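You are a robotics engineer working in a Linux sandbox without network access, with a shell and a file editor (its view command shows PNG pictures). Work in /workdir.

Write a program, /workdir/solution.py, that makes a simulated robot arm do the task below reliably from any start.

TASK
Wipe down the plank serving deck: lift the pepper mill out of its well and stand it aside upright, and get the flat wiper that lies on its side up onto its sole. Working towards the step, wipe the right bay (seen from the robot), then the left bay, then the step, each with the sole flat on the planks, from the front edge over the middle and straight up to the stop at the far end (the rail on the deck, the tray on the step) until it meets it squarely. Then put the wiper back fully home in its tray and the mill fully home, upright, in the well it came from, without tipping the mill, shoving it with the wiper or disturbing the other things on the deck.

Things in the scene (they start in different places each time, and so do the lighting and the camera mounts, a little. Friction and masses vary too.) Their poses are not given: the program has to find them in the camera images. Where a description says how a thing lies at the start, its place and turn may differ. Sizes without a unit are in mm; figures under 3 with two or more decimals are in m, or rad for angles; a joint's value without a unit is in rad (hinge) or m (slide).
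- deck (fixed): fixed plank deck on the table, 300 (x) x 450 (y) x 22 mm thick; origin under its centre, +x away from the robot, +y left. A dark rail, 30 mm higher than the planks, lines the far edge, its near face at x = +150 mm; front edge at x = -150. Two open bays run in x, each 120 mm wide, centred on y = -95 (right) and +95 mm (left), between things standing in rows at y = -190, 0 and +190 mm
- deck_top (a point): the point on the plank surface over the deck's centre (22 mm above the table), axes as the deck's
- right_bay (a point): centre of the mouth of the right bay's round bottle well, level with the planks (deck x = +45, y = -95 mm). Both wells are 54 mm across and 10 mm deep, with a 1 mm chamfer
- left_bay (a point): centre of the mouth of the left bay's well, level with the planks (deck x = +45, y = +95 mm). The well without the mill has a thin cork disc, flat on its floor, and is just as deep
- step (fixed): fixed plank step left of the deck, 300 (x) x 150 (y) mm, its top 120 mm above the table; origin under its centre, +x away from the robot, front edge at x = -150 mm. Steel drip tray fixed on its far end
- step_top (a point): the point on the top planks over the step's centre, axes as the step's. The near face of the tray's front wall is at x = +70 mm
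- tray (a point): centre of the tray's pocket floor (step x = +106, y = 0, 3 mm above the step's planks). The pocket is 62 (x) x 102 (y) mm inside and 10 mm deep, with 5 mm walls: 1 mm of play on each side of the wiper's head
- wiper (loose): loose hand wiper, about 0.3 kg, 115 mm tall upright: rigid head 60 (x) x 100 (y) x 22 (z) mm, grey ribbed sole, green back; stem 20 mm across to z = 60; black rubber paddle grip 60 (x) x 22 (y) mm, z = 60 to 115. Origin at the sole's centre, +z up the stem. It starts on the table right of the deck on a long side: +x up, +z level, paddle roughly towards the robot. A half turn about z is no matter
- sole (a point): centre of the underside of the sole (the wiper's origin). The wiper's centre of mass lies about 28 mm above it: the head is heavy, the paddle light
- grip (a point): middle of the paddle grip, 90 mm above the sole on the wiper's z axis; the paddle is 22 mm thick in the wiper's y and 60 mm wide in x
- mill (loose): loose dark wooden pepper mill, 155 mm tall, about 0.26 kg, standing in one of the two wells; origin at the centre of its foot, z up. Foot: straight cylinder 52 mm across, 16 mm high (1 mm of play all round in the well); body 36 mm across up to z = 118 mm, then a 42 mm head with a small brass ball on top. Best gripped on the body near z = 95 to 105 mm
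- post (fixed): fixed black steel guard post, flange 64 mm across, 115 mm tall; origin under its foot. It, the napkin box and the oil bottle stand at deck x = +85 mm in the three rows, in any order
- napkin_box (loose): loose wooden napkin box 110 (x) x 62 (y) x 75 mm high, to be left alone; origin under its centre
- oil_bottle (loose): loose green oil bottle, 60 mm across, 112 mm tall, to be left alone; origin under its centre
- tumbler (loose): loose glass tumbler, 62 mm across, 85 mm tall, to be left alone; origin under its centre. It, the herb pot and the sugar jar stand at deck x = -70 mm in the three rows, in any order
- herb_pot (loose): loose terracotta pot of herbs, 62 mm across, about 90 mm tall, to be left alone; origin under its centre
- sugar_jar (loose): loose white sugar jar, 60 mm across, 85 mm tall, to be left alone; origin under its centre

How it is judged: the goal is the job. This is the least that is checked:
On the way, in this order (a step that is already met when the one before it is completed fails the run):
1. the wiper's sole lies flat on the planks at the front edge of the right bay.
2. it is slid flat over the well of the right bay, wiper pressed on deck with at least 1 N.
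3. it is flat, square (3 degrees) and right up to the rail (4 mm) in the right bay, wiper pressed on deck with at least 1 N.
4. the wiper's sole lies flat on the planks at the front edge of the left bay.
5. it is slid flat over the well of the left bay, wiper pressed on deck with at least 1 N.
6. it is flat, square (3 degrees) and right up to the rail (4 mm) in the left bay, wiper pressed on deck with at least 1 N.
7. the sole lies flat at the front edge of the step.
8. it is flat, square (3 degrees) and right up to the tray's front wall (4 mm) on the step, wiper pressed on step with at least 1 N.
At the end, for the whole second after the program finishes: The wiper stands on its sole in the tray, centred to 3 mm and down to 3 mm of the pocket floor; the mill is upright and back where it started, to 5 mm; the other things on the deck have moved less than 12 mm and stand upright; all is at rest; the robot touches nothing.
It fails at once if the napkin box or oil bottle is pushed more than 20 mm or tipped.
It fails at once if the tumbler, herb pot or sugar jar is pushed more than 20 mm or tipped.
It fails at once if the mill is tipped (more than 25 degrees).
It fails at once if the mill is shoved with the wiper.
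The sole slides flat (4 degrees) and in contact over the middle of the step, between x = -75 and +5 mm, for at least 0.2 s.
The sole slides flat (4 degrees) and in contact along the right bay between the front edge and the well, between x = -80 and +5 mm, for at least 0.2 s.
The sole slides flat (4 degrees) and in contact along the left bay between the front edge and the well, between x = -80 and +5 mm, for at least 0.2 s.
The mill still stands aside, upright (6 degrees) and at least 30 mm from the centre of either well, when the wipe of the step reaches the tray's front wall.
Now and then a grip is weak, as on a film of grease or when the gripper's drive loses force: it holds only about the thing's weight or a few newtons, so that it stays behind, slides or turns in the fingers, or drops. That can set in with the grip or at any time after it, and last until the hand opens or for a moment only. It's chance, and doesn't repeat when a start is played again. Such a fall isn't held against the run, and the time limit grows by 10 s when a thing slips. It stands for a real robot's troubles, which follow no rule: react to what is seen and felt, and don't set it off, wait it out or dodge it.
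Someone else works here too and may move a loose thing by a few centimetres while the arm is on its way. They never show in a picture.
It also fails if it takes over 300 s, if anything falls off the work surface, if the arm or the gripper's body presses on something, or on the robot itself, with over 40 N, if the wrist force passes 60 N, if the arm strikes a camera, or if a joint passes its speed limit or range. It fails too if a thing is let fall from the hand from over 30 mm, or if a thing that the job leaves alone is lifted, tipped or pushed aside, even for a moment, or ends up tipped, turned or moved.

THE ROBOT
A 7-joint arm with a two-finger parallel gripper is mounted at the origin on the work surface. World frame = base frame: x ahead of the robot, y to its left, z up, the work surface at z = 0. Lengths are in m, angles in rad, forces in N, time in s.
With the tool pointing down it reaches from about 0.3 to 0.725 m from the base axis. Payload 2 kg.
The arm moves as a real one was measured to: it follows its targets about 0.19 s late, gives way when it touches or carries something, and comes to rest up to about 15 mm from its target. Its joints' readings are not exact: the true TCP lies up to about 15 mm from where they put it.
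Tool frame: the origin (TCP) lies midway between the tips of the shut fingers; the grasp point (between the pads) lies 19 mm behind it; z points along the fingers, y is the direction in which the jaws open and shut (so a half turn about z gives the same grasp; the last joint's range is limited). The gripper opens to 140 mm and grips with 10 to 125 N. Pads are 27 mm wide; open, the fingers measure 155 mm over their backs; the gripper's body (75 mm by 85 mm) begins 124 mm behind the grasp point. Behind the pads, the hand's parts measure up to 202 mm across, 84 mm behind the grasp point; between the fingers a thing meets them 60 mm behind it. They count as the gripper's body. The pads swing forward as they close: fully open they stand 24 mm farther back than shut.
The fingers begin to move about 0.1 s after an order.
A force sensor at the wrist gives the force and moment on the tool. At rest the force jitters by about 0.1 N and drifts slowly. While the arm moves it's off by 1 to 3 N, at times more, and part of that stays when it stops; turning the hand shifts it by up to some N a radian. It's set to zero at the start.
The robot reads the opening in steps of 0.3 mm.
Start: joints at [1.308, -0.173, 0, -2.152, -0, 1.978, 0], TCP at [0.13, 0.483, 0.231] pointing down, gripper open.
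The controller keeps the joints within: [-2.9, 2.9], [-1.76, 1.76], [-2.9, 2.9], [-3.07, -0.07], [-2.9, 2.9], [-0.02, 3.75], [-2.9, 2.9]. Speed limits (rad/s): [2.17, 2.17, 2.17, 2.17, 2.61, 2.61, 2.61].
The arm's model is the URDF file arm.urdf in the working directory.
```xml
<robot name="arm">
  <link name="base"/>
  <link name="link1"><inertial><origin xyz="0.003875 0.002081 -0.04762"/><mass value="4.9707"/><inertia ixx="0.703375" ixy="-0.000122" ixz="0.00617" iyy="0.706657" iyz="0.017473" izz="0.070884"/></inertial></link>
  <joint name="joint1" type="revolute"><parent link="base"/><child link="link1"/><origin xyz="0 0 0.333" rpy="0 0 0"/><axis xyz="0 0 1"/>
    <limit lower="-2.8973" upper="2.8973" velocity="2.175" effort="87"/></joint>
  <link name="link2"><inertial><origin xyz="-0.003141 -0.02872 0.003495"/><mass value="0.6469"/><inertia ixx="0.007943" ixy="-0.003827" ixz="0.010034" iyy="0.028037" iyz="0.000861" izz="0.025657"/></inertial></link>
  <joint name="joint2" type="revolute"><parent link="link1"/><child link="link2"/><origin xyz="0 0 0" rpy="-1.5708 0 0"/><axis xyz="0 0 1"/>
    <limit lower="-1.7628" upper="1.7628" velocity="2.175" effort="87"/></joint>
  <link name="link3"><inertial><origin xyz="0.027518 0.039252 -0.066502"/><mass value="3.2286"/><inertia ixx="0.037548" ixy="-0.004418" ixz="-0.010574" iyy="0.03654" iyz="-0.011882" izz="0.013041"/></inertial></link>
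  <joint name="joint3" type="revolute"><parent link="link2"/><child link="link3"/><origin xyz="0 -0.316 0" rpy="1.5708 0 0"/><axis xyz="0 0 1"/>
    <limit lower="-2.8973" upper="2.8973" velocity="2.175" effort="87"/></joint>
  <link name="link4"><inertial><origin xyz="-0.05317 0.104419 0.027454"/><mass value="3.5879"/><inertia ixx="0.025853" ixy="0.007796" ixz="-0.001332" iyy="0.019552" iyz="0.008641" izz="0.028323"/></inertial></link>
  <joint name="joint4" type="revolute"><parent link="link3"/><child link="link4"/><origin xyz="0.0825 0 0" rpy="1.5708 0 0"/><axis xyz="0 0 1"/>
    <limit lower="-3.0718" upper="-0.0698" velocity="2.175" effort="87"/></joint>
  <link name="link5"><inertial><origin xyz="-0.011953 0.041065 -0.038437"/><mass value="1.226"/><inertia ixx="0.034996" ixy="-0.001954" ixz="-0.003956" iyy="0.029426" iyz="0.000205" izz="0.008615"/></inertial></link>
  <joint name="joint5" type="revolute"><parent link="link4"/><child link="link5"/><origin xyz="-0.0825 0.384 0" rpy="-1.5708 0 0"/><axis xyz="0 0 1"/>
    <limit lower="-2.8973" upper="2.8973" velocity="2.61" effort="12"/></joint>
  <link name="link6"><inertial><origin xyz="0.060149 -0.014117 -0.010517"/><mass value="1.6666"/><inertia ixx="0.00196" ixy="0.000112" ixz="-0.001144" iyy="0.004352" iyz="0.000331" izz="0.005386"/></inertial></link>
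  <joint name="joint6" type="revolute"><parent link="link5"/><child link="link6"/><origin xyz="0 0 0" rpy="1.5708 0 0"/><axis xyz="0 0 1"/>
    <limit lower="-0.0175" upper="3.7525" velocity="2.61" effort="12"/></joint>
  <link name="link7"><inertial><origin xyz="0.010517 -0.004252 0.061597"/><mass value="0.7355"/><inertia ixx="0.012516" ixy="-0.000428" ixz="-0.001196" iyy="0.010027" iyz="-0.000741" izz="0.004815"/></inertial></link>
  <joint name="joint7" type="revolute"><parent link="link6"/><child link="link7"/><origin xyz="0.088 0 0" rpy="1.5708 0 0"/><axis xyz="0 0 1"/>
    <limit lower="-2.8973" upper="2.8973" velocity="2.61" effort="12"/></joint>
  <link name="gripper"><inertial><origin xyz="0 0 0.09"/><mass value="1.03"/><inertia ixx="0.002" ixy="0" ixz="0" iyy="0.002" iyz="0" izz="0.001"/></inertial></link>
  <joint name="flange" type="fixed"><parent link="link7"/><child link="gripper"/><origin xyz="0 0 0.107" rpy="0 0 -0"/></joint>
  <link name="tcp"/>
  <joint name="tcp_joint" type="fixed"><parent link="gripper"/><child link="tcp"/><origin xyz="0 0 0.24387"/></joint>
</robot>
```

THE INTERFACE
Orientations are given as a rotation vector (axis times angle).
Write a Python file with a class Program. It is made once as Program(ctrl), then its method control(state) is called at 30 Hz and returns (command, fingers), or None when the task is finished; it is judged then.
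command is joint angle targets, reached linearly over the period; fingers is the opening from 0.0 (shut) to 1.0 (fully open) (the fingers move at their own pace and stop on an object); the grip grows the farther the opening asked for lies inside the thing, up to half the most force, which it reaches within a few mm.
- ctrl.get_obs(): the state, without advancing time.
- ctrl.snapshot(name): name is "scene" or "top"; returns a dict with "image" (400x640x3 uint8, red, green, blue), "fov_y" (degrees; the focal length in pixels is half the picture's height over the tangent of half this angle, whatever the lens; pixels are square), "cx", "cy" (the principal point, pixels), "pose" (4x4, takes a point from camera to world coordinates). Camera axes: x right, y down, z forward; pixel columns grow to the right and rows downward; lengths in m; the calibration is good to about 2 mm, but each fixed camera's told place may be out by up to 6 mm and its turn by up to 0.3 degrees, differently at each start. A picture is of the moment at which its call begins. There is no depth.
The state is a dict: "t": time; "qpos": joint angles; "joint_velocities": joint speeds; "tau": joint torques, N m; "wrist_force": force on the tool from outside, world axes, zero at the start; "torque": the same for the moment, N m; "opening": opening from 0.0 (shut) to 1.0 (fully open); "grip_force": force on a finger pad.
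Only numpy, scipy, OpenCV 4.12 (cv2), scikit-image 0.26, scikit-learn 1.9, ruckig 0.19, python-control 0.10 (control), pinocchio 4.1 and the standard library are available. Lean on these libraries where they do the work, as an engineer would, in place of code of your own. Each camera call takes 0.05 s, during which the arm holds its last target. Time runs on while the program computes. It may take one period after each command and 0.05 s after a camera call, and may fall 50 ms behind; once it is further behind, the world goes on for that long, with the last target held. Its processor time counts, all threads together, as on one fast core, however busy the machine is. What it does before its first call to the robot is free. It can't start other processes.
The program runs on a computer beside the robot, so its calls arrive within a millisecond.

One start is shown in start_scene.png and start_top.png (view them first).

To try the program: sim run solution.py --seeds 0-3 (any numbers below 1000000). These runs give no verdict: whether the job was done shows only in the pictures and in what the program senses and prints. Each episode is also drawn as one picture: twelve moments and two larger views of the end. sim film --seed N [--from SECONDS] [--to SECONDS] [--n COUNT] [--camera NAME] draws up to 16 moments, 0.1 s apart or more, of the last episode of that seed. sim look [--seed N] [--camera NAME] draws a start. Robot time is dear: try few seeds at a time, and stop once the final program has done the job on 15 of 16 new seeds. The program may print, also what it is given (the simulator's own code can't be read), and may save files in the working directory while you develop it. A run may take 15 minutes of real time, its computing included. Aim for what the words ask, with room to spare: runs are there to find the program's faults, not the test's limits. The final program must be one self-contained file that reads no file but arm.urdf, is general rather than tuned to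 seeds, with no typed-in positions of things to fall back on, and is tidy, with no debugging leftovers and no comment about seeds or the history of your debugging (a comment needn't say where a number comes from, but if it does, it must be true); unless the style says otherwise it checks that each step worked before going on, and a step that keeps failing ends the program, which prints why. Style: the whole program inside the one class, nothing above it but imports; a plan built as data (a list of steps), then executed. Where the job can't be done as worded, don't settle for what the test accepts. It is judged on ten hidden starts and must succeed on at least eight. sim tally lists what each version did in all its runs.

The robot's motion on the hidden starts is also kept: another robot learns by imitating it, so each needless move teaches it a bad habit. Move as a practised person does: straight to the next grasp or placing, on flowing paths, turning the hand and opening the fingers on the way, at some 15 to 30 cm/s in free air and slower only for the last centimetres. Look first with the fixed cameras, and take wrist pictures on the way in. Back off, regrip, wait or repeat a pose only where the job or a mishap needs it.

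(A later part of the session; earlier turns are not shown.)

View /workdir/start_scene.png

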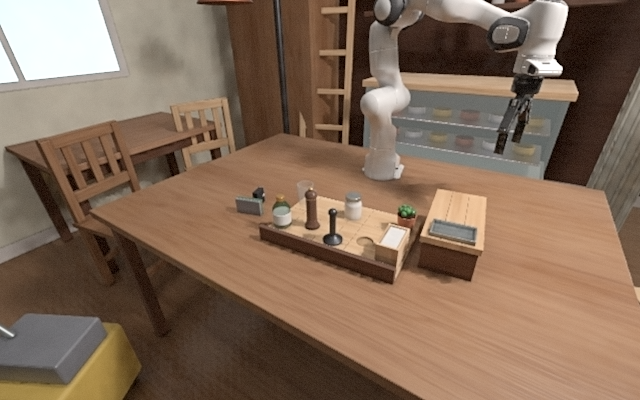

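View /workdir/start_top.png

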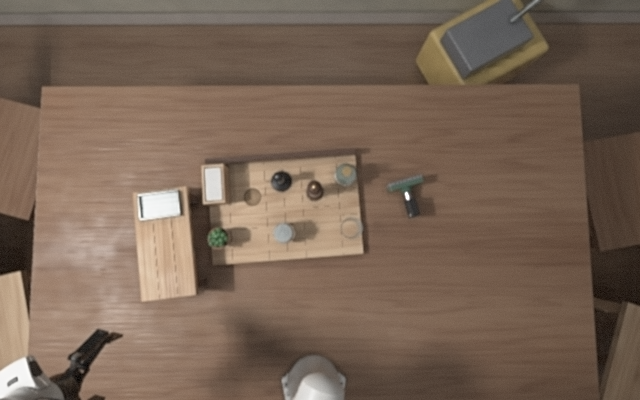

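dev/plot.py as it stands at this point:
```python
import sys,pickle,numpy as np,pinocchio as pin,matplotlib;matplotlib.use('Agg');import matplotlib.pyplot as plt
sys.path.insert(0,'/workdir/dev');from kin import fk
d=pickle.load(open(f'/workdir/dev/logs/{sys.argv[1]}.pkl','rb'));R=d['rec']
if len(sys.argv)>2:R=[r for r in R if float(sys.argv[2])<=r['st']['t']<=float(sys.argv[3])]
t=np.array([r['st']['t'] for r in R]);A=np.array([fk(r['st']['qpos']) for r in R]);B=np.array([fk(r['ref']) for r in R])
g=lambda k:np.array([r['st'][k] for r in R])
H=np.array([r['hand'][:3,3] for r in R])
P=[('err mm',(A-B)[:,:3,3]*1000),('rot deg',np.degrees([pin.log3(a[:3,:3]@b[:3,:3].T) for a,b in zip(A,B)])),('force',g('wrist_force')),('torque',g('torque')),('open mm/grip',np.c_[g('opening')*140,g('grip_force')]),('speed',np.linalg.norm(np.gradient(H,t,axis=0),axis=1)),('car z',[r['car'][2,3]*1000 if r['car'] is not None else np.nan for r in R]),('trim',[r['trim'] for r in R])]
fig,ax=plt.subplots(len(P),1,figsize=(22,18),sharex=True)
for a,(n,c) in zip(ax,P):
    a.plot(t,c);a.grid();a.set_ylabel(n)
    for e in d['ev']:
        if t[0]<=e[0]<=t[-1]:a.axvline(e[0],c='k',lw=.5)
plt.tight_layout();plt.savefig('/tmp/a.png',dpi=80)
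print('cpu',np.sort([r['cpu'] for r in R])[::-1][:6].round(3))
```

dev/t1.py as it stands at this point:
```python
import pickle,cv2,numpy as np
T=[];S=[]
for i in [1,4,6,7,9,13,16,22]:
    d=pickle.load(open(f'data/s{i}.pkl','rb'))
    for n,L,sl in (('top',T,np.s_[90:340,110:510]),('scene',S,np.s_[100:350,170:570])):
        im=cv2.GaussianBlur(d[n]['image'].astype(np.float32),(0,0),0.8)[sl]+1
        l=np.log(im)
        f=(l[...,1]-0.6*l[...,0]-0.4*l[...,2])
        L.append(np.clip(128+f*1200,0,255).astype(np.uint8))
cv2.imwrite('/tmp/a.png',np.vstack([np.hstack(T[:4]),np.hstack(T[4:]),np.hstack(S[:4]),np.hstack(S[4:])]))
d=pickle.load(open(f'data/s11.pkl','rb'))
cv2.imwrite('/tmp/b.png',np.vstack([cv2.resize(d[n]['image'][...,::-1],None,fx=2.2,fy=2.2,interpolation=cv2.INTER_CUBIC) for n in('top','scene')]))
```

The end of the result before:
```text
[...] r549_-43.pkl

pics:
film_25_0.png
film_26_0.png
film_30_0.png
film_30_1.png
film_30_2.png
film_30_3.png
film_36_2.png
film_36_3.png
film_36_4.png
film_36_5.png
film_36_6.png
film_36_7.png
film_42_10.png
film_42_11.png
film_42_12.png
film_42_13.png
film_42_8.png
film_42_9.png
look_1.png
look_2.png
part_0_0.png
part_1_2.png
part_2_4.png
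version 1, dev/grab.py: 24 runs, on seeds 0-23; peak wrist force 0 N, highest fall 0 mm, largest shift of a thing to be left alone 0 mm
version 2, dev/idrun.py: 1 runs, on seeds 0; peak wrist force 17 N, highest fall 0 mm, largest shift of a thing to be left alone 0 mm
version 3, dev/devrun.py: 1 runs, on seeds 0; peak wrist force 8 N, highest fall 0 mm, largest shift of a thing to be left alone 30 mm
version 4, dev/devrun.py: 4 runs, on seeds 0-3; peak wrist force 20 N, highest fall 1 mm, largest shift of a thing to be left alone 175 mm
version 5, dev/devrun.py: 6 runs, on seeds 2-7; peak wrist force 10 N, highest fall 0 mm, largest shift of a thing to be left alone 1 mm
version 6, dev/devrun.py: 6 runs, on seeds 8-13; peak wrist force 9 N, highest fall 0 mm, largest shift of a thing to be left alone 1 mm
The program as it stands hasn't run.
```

```bash
cd /workdir && python dev/plot.py r444_-12 14 28
```

View /tmp/a.png

View /workdir/pics/film_42_8.png

```text
cpu [0.468 0.037 0.025 0.023 0.002 0.001]
```

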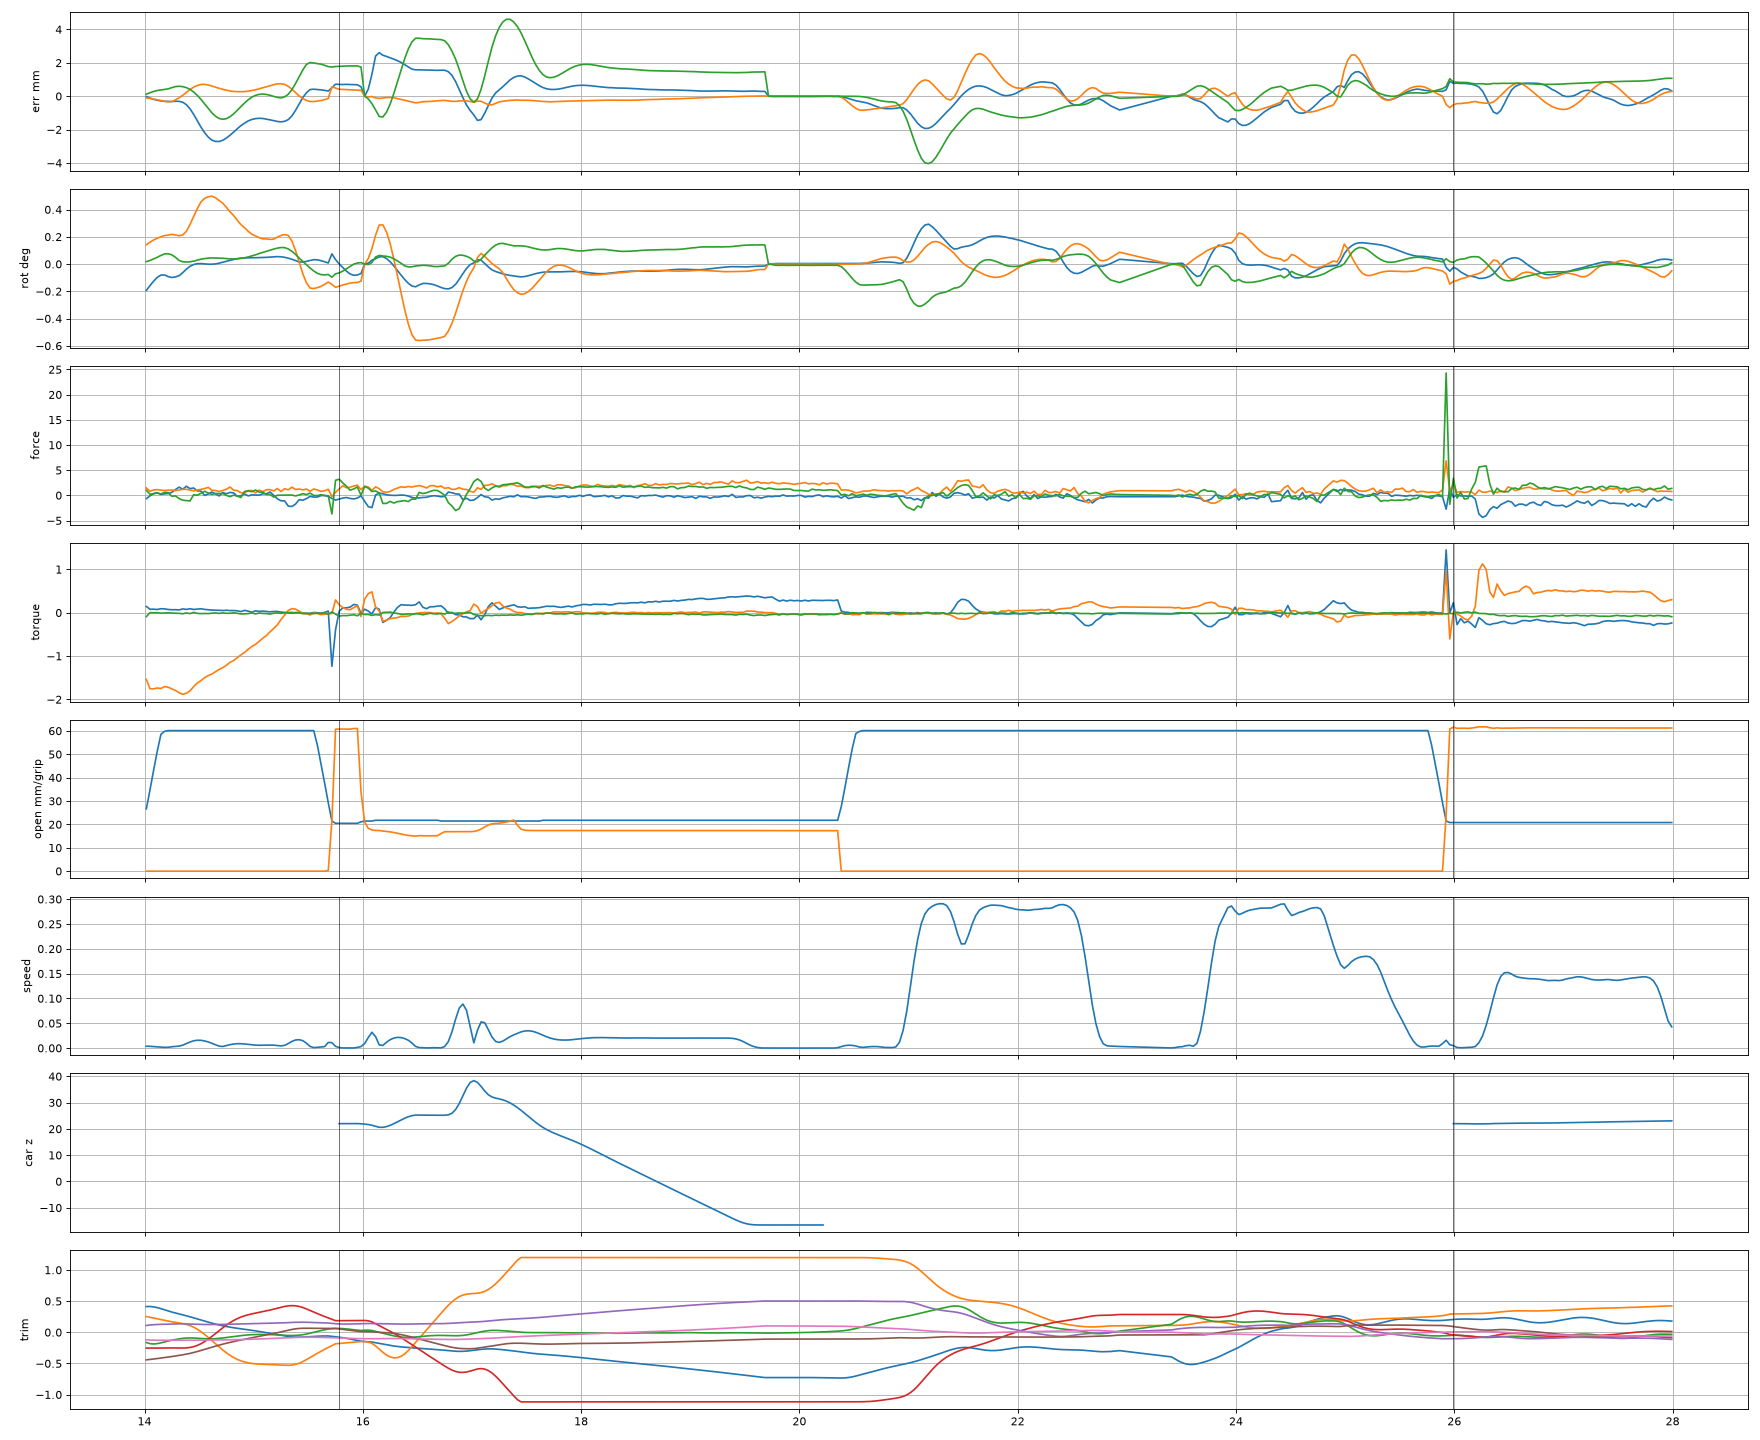

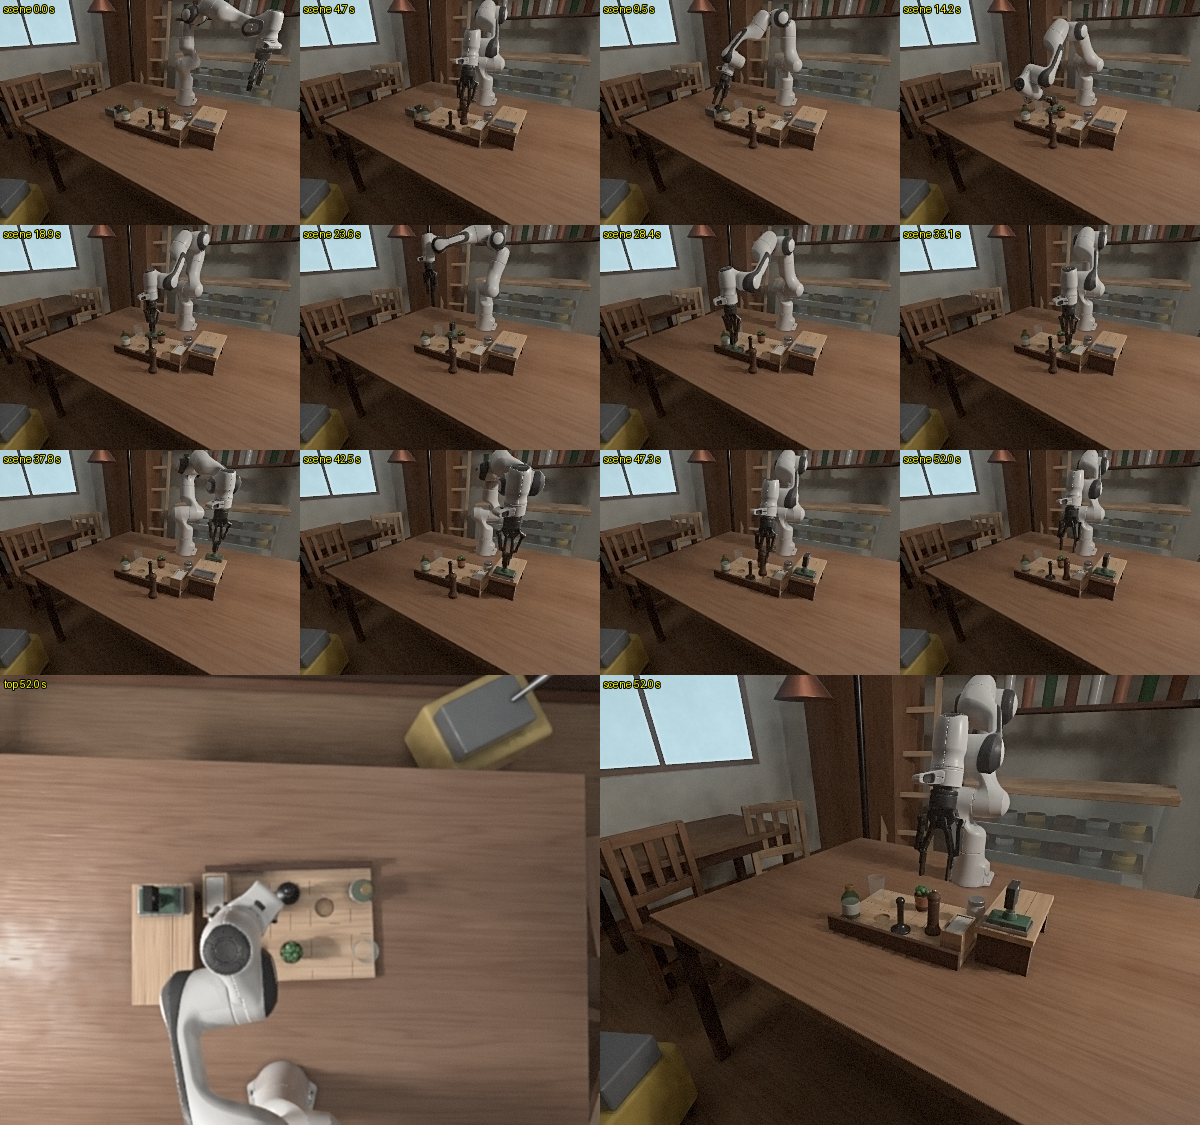

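```bash
cd /workdir && python dev/plot.py r517_87 14 27; sim --help; sim tally --help; ls -la pics dev/logs
```

View /tmp/a.png

View /workdir/pics/film_26_0.png

```text
cpu [0.455 0.026 0.026 0.023 0.001 0.001]
usage: sim [-h] {run,look,film,tally} ...

positional arguments:
  {run,look,film,tally}

options:
  -h, --help            show this help message and exit
usage: sim tally [-h] [program]

positional arguments:
  program

options:
  -h, --help  show this help message and exit
dev/logs:
total 402324
drwxr-xr-x 2 agent agent     4096 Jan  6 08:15 .
drwxr-xr-x 4 agent agent     4096 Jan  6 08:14 ..
-rw-r--r-- 1 agent agent 15182380 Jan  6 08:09 r439_-82.pkl
-rw-r--r-- 1 agent agent 18590476 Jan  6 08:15 r444_-12.pkl
-rw-r--r-- 1 agent agent 21655664 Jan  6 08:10 r449_24.pkl
-rw-r--r-- 1 agent agent 15206512 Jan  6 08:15 r455_82.pkl
-rw-r--r-- 1 agent agent 15999538 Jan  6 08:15 r464_126.pkl
-rw-r--r-- 1 agent agent 16750111 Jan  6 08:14 r476_-37.pkl
-rw-r--r-- 1 agent agent 16757732 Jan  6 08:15 r482_81.pkl
-rw-r--r-- 1 agent agent 15150309 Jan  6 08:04 r483_103.pkl
-rw-r--r-- 1 agent agent 32272912 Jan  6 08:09 r501_-30.pkl
-rw-r--r-- 1 agent agent 28486484 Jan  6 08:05 r501_-31.pkl
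-rw-r--r-- 1 agent agent 15157413 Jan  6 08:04 r509_-50.pkl
-rw-r--r-- 1 agent agent 51555456 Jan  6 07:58 r509_-51.pkl
-rw-r--r-- 1 agent agent 33057260 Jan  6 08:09 r511_81.pkl
-rw-r--r-- 1 agent agent 20070184 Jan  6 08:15 r517_87.pkl
-rw-r--r-- 1 agent agent 33068239 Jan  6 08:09 r532_25.pkl
-rw-r--r-- 1 agent agent 46203439 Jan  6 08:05 r533_25.pkl
-rw-r--r-- 1 agent agent 16772817 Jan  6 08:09 r549_-43.pkl

pics:
total 36808
drwxr-xr-x 2 agent agent    4096 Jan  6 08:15 .
drwxr-xr-x 6 agent agent    4096 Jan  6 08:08 ..
-rw-r--r-- 1 agent agent 1736264 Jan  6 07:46 film_25_0.png
-rw-r--r-- 1 agent agent 1878976 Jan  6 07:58 film_26_0.png
-rw-r--r-- 1 agent agent 1907725 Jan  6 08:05 film_30_0.png
-rw-r--r-- 1 agent agent 1915670 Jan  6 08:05 film_30_1.png
-rw-r--r-- 1 agent agent 1887927 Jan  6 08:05 film_30_2.png
-rw-r--r-- 1 agent agent 1937361 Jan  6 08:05 film_30_3.png
-rw-r--r-- 1 agent agent 1766675 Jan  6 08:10 film_36_2.png
-rw-r--r-- 1 agent agent 1854103 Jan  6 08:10 film_36_3.png
-rw-r--r-- 1 agent agent 1917106 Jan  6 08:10 film_36_4.png
-rw-r--r-- 1 agent agent 1932756 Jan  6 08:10 film_36_5.png
-rw-r--r-- 1 agent agent 1956320 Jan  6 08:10 film_36_6.png
-rw-r--r-- 1 agent agent 1906457 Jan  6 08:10 film_36_7.png
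-rw-r--r-- 1 agent agent 1904228 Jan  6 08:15 film_42_10.png
-rw-r--r-- 1 agent agent 1925833 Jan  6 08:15 film_42_11.png
-rw-r--r-- 1 agent agent 1913905 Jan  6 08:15 film_42_12.png
-rw-r--r-- 1 agent agent 1909144 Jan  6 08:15 film_42_13.png
-rw-r--r-- 1 agent agent 1705696 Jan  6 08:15 film_42_8.png
-rw-r--r-- 1 agent agent 1590041 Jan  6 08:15 film_42_9.png
-rw-r--r-- 1 agent agent  354867 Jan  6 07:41 look_1.png
-rw-r--r-- 1 agent agent  320576 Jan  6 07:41 look_2.png
-rw-r--r-- 1 agent agent 1318443 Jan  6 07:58 part_0_0.png
-rw-r--r-- 1 agent agent 1040168 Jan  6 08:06 part_1_2.png
-rw-r--r-- 1 agent agent 1063363 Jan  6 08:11 part_2_4.png
```

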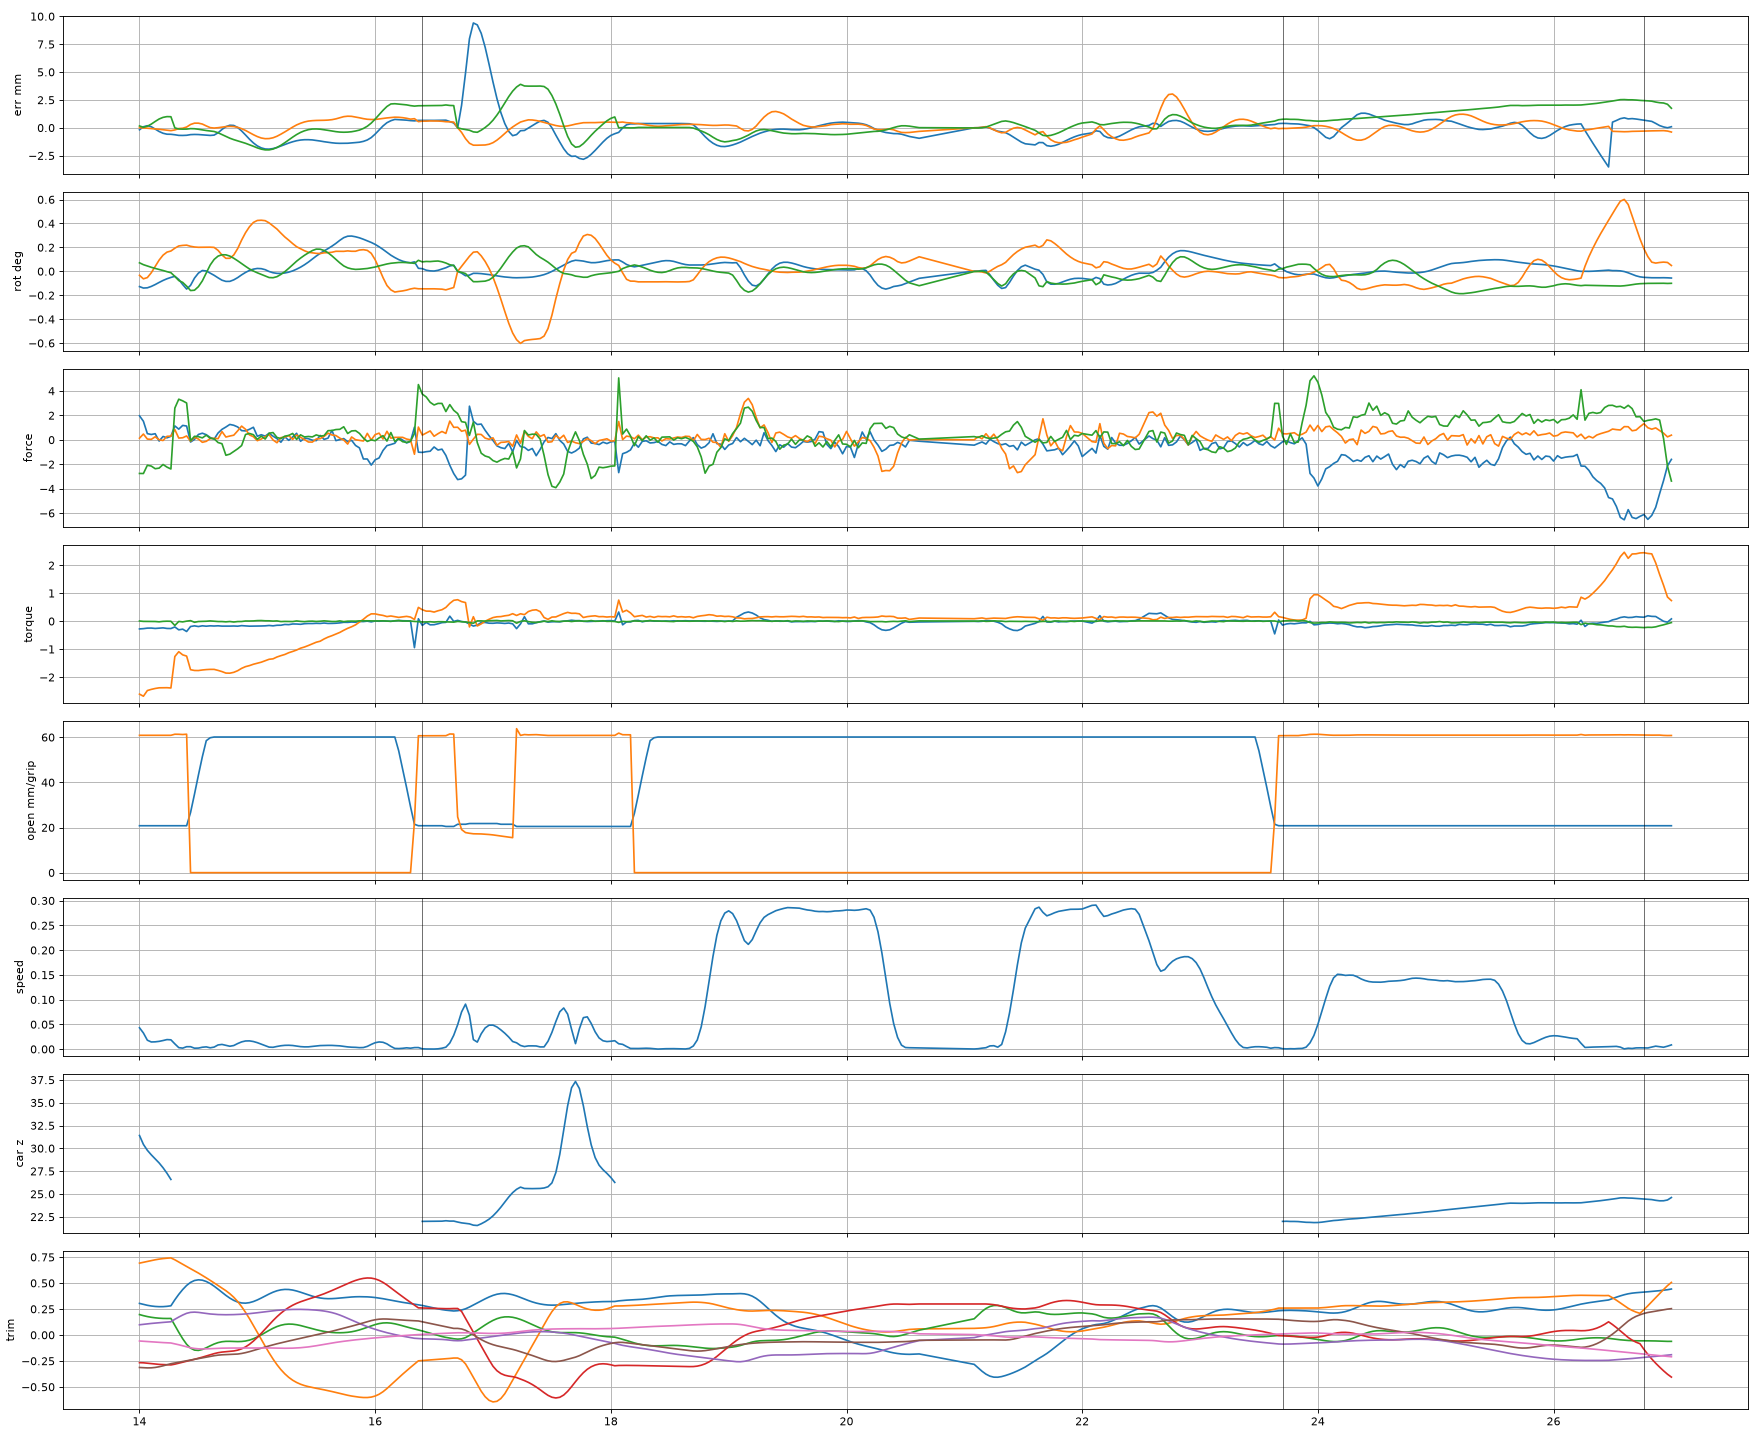

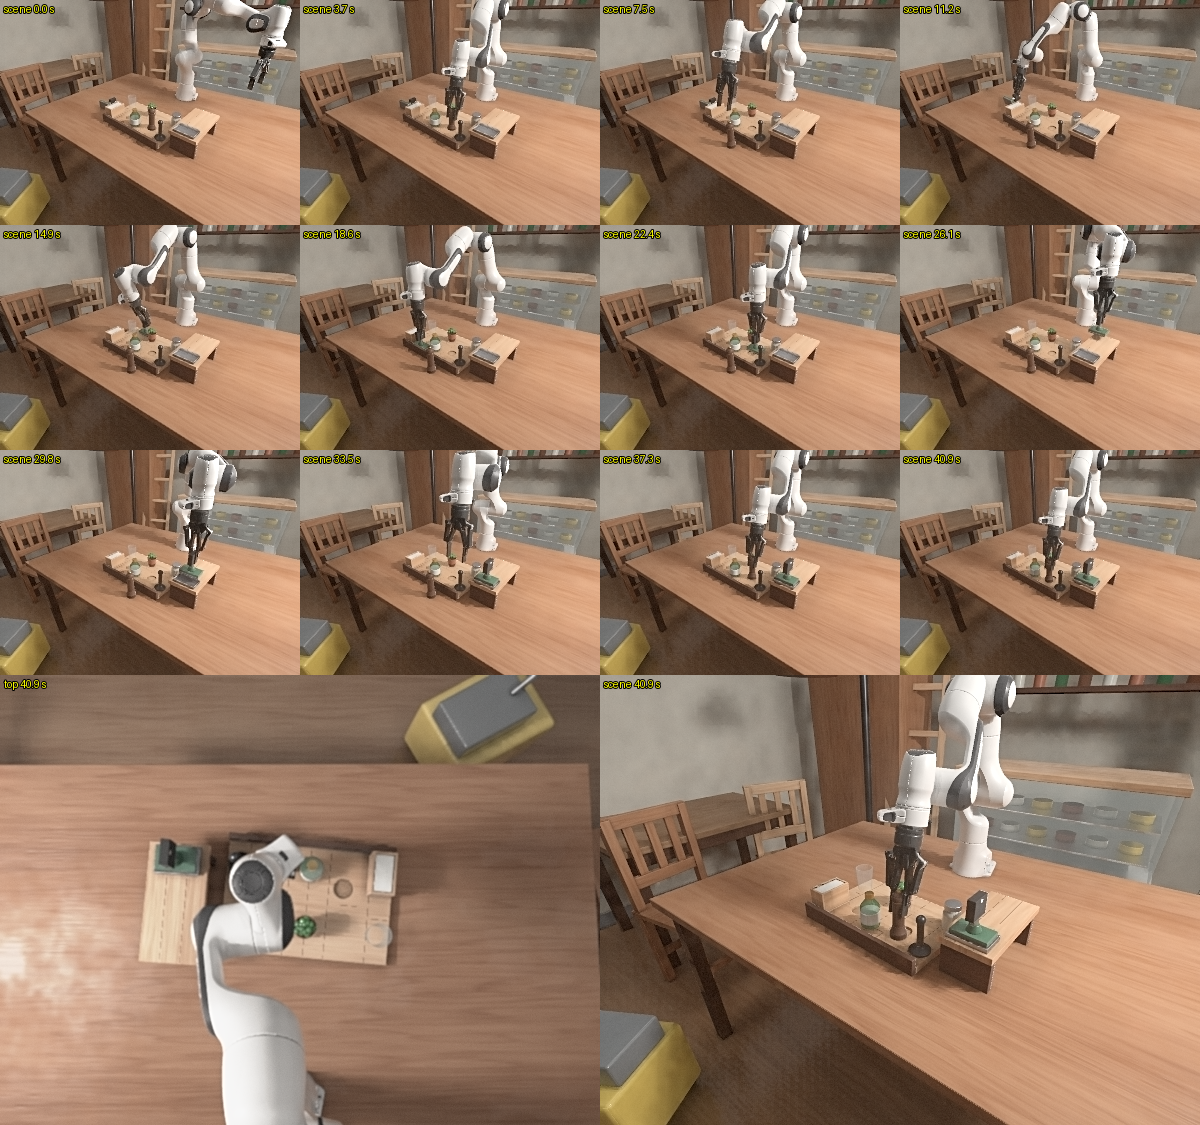

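```bash
cd /workdir && cat > dev/t14.py <<'E'
import pickle,sys,numpy as np,cv2
d=pickle.load(open(f'dev/logs/{sys.argv[1]}.pkl','rb'))
P=d['pics'];print([(p['name'],round(p['st']['t'],1)) for p in P])
rows=[]
for cam,(y0,y1,x0,x1) in (('scene',(160,320,170,470)),('top',(120,280,110,410))):
    S=[p for p in P if p['name']==cam]
    idx=np.linspace(0,len(S)-1,4).round().astype(int)
    ims=[]
    for i in idx:
        im=cv2.resize(S[i]['shot']['image'][y0:y1,x0:x1,::-1],None,fx=3,fy=3,interpolation=cv2.INTER_CUBIC);cv2.putText(im,f"{S[i]['st']['t']:.1f}",(5,25),0,1,(0,255,255),2);ims.append(im)
    rows+= [np.hstack(ims[:2]),np.hstack(ims[2:])]
cv2.imwrite('/tmp/b.png',np.vstack(rows))
E
python dev/t14.py r509_-51
```

View /tmp/b.png

```text
[('top', 0.0), ('scene', 0.1), ('scene', 0.8), ('scene', 1.3), ('scene', 1.7), ('scene', 2.2), ('scene', 2.7), ('scene', 5.0), ('top', 5.1), ('scene', 6.2), ('top', 6.2), ('scene', 6.9), ('scene', 7.1), ('top', 7.2), ('scene', 7.3), ('scene', 7.8), ('scene', 8.0), ('top', 8.1), ('scene', 8.3), ('scene', 8.7), ('scene', 8.9), ('top', 9.0), ('scene', 9.2), ('scene', 9.8), ('top', 9.9), ('scene', 10.7), ('top', 10.8), ('scene', 11.6), ('top', 11.7), ('scene', 12.5), ('top', 12.6), ('scene', 13.8), ('top', 13.9), ('scene', 14.7), ('top', 14.8), ('scene', 18.6), ('top', 18.6), ('scene', 19.5), ('top', 19.5), ('scene', 20.4), ('top', 20.4), ('scene', 24.2), ('top', 24.2), ('scene', 25.1), ('top', 25.1), ('scene', 26.0), ('top', 26.0), ('scene', 29.1), ('top', 29.2), ('scene', 32.0), ('top', 32.0), ('scene', 32.8), ('scene', 32.9), ('top', 33.0), ('scene', 33.2), ('scene', 33.7), ('scene', 33.8), ('top', 33.9), ('scene', 34.2), ('scene', 34.7), ('top', 34.8), ('scene', 35.7), ('top', 35.7), ('scene', 36.6), ('top', 36.6)]
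```

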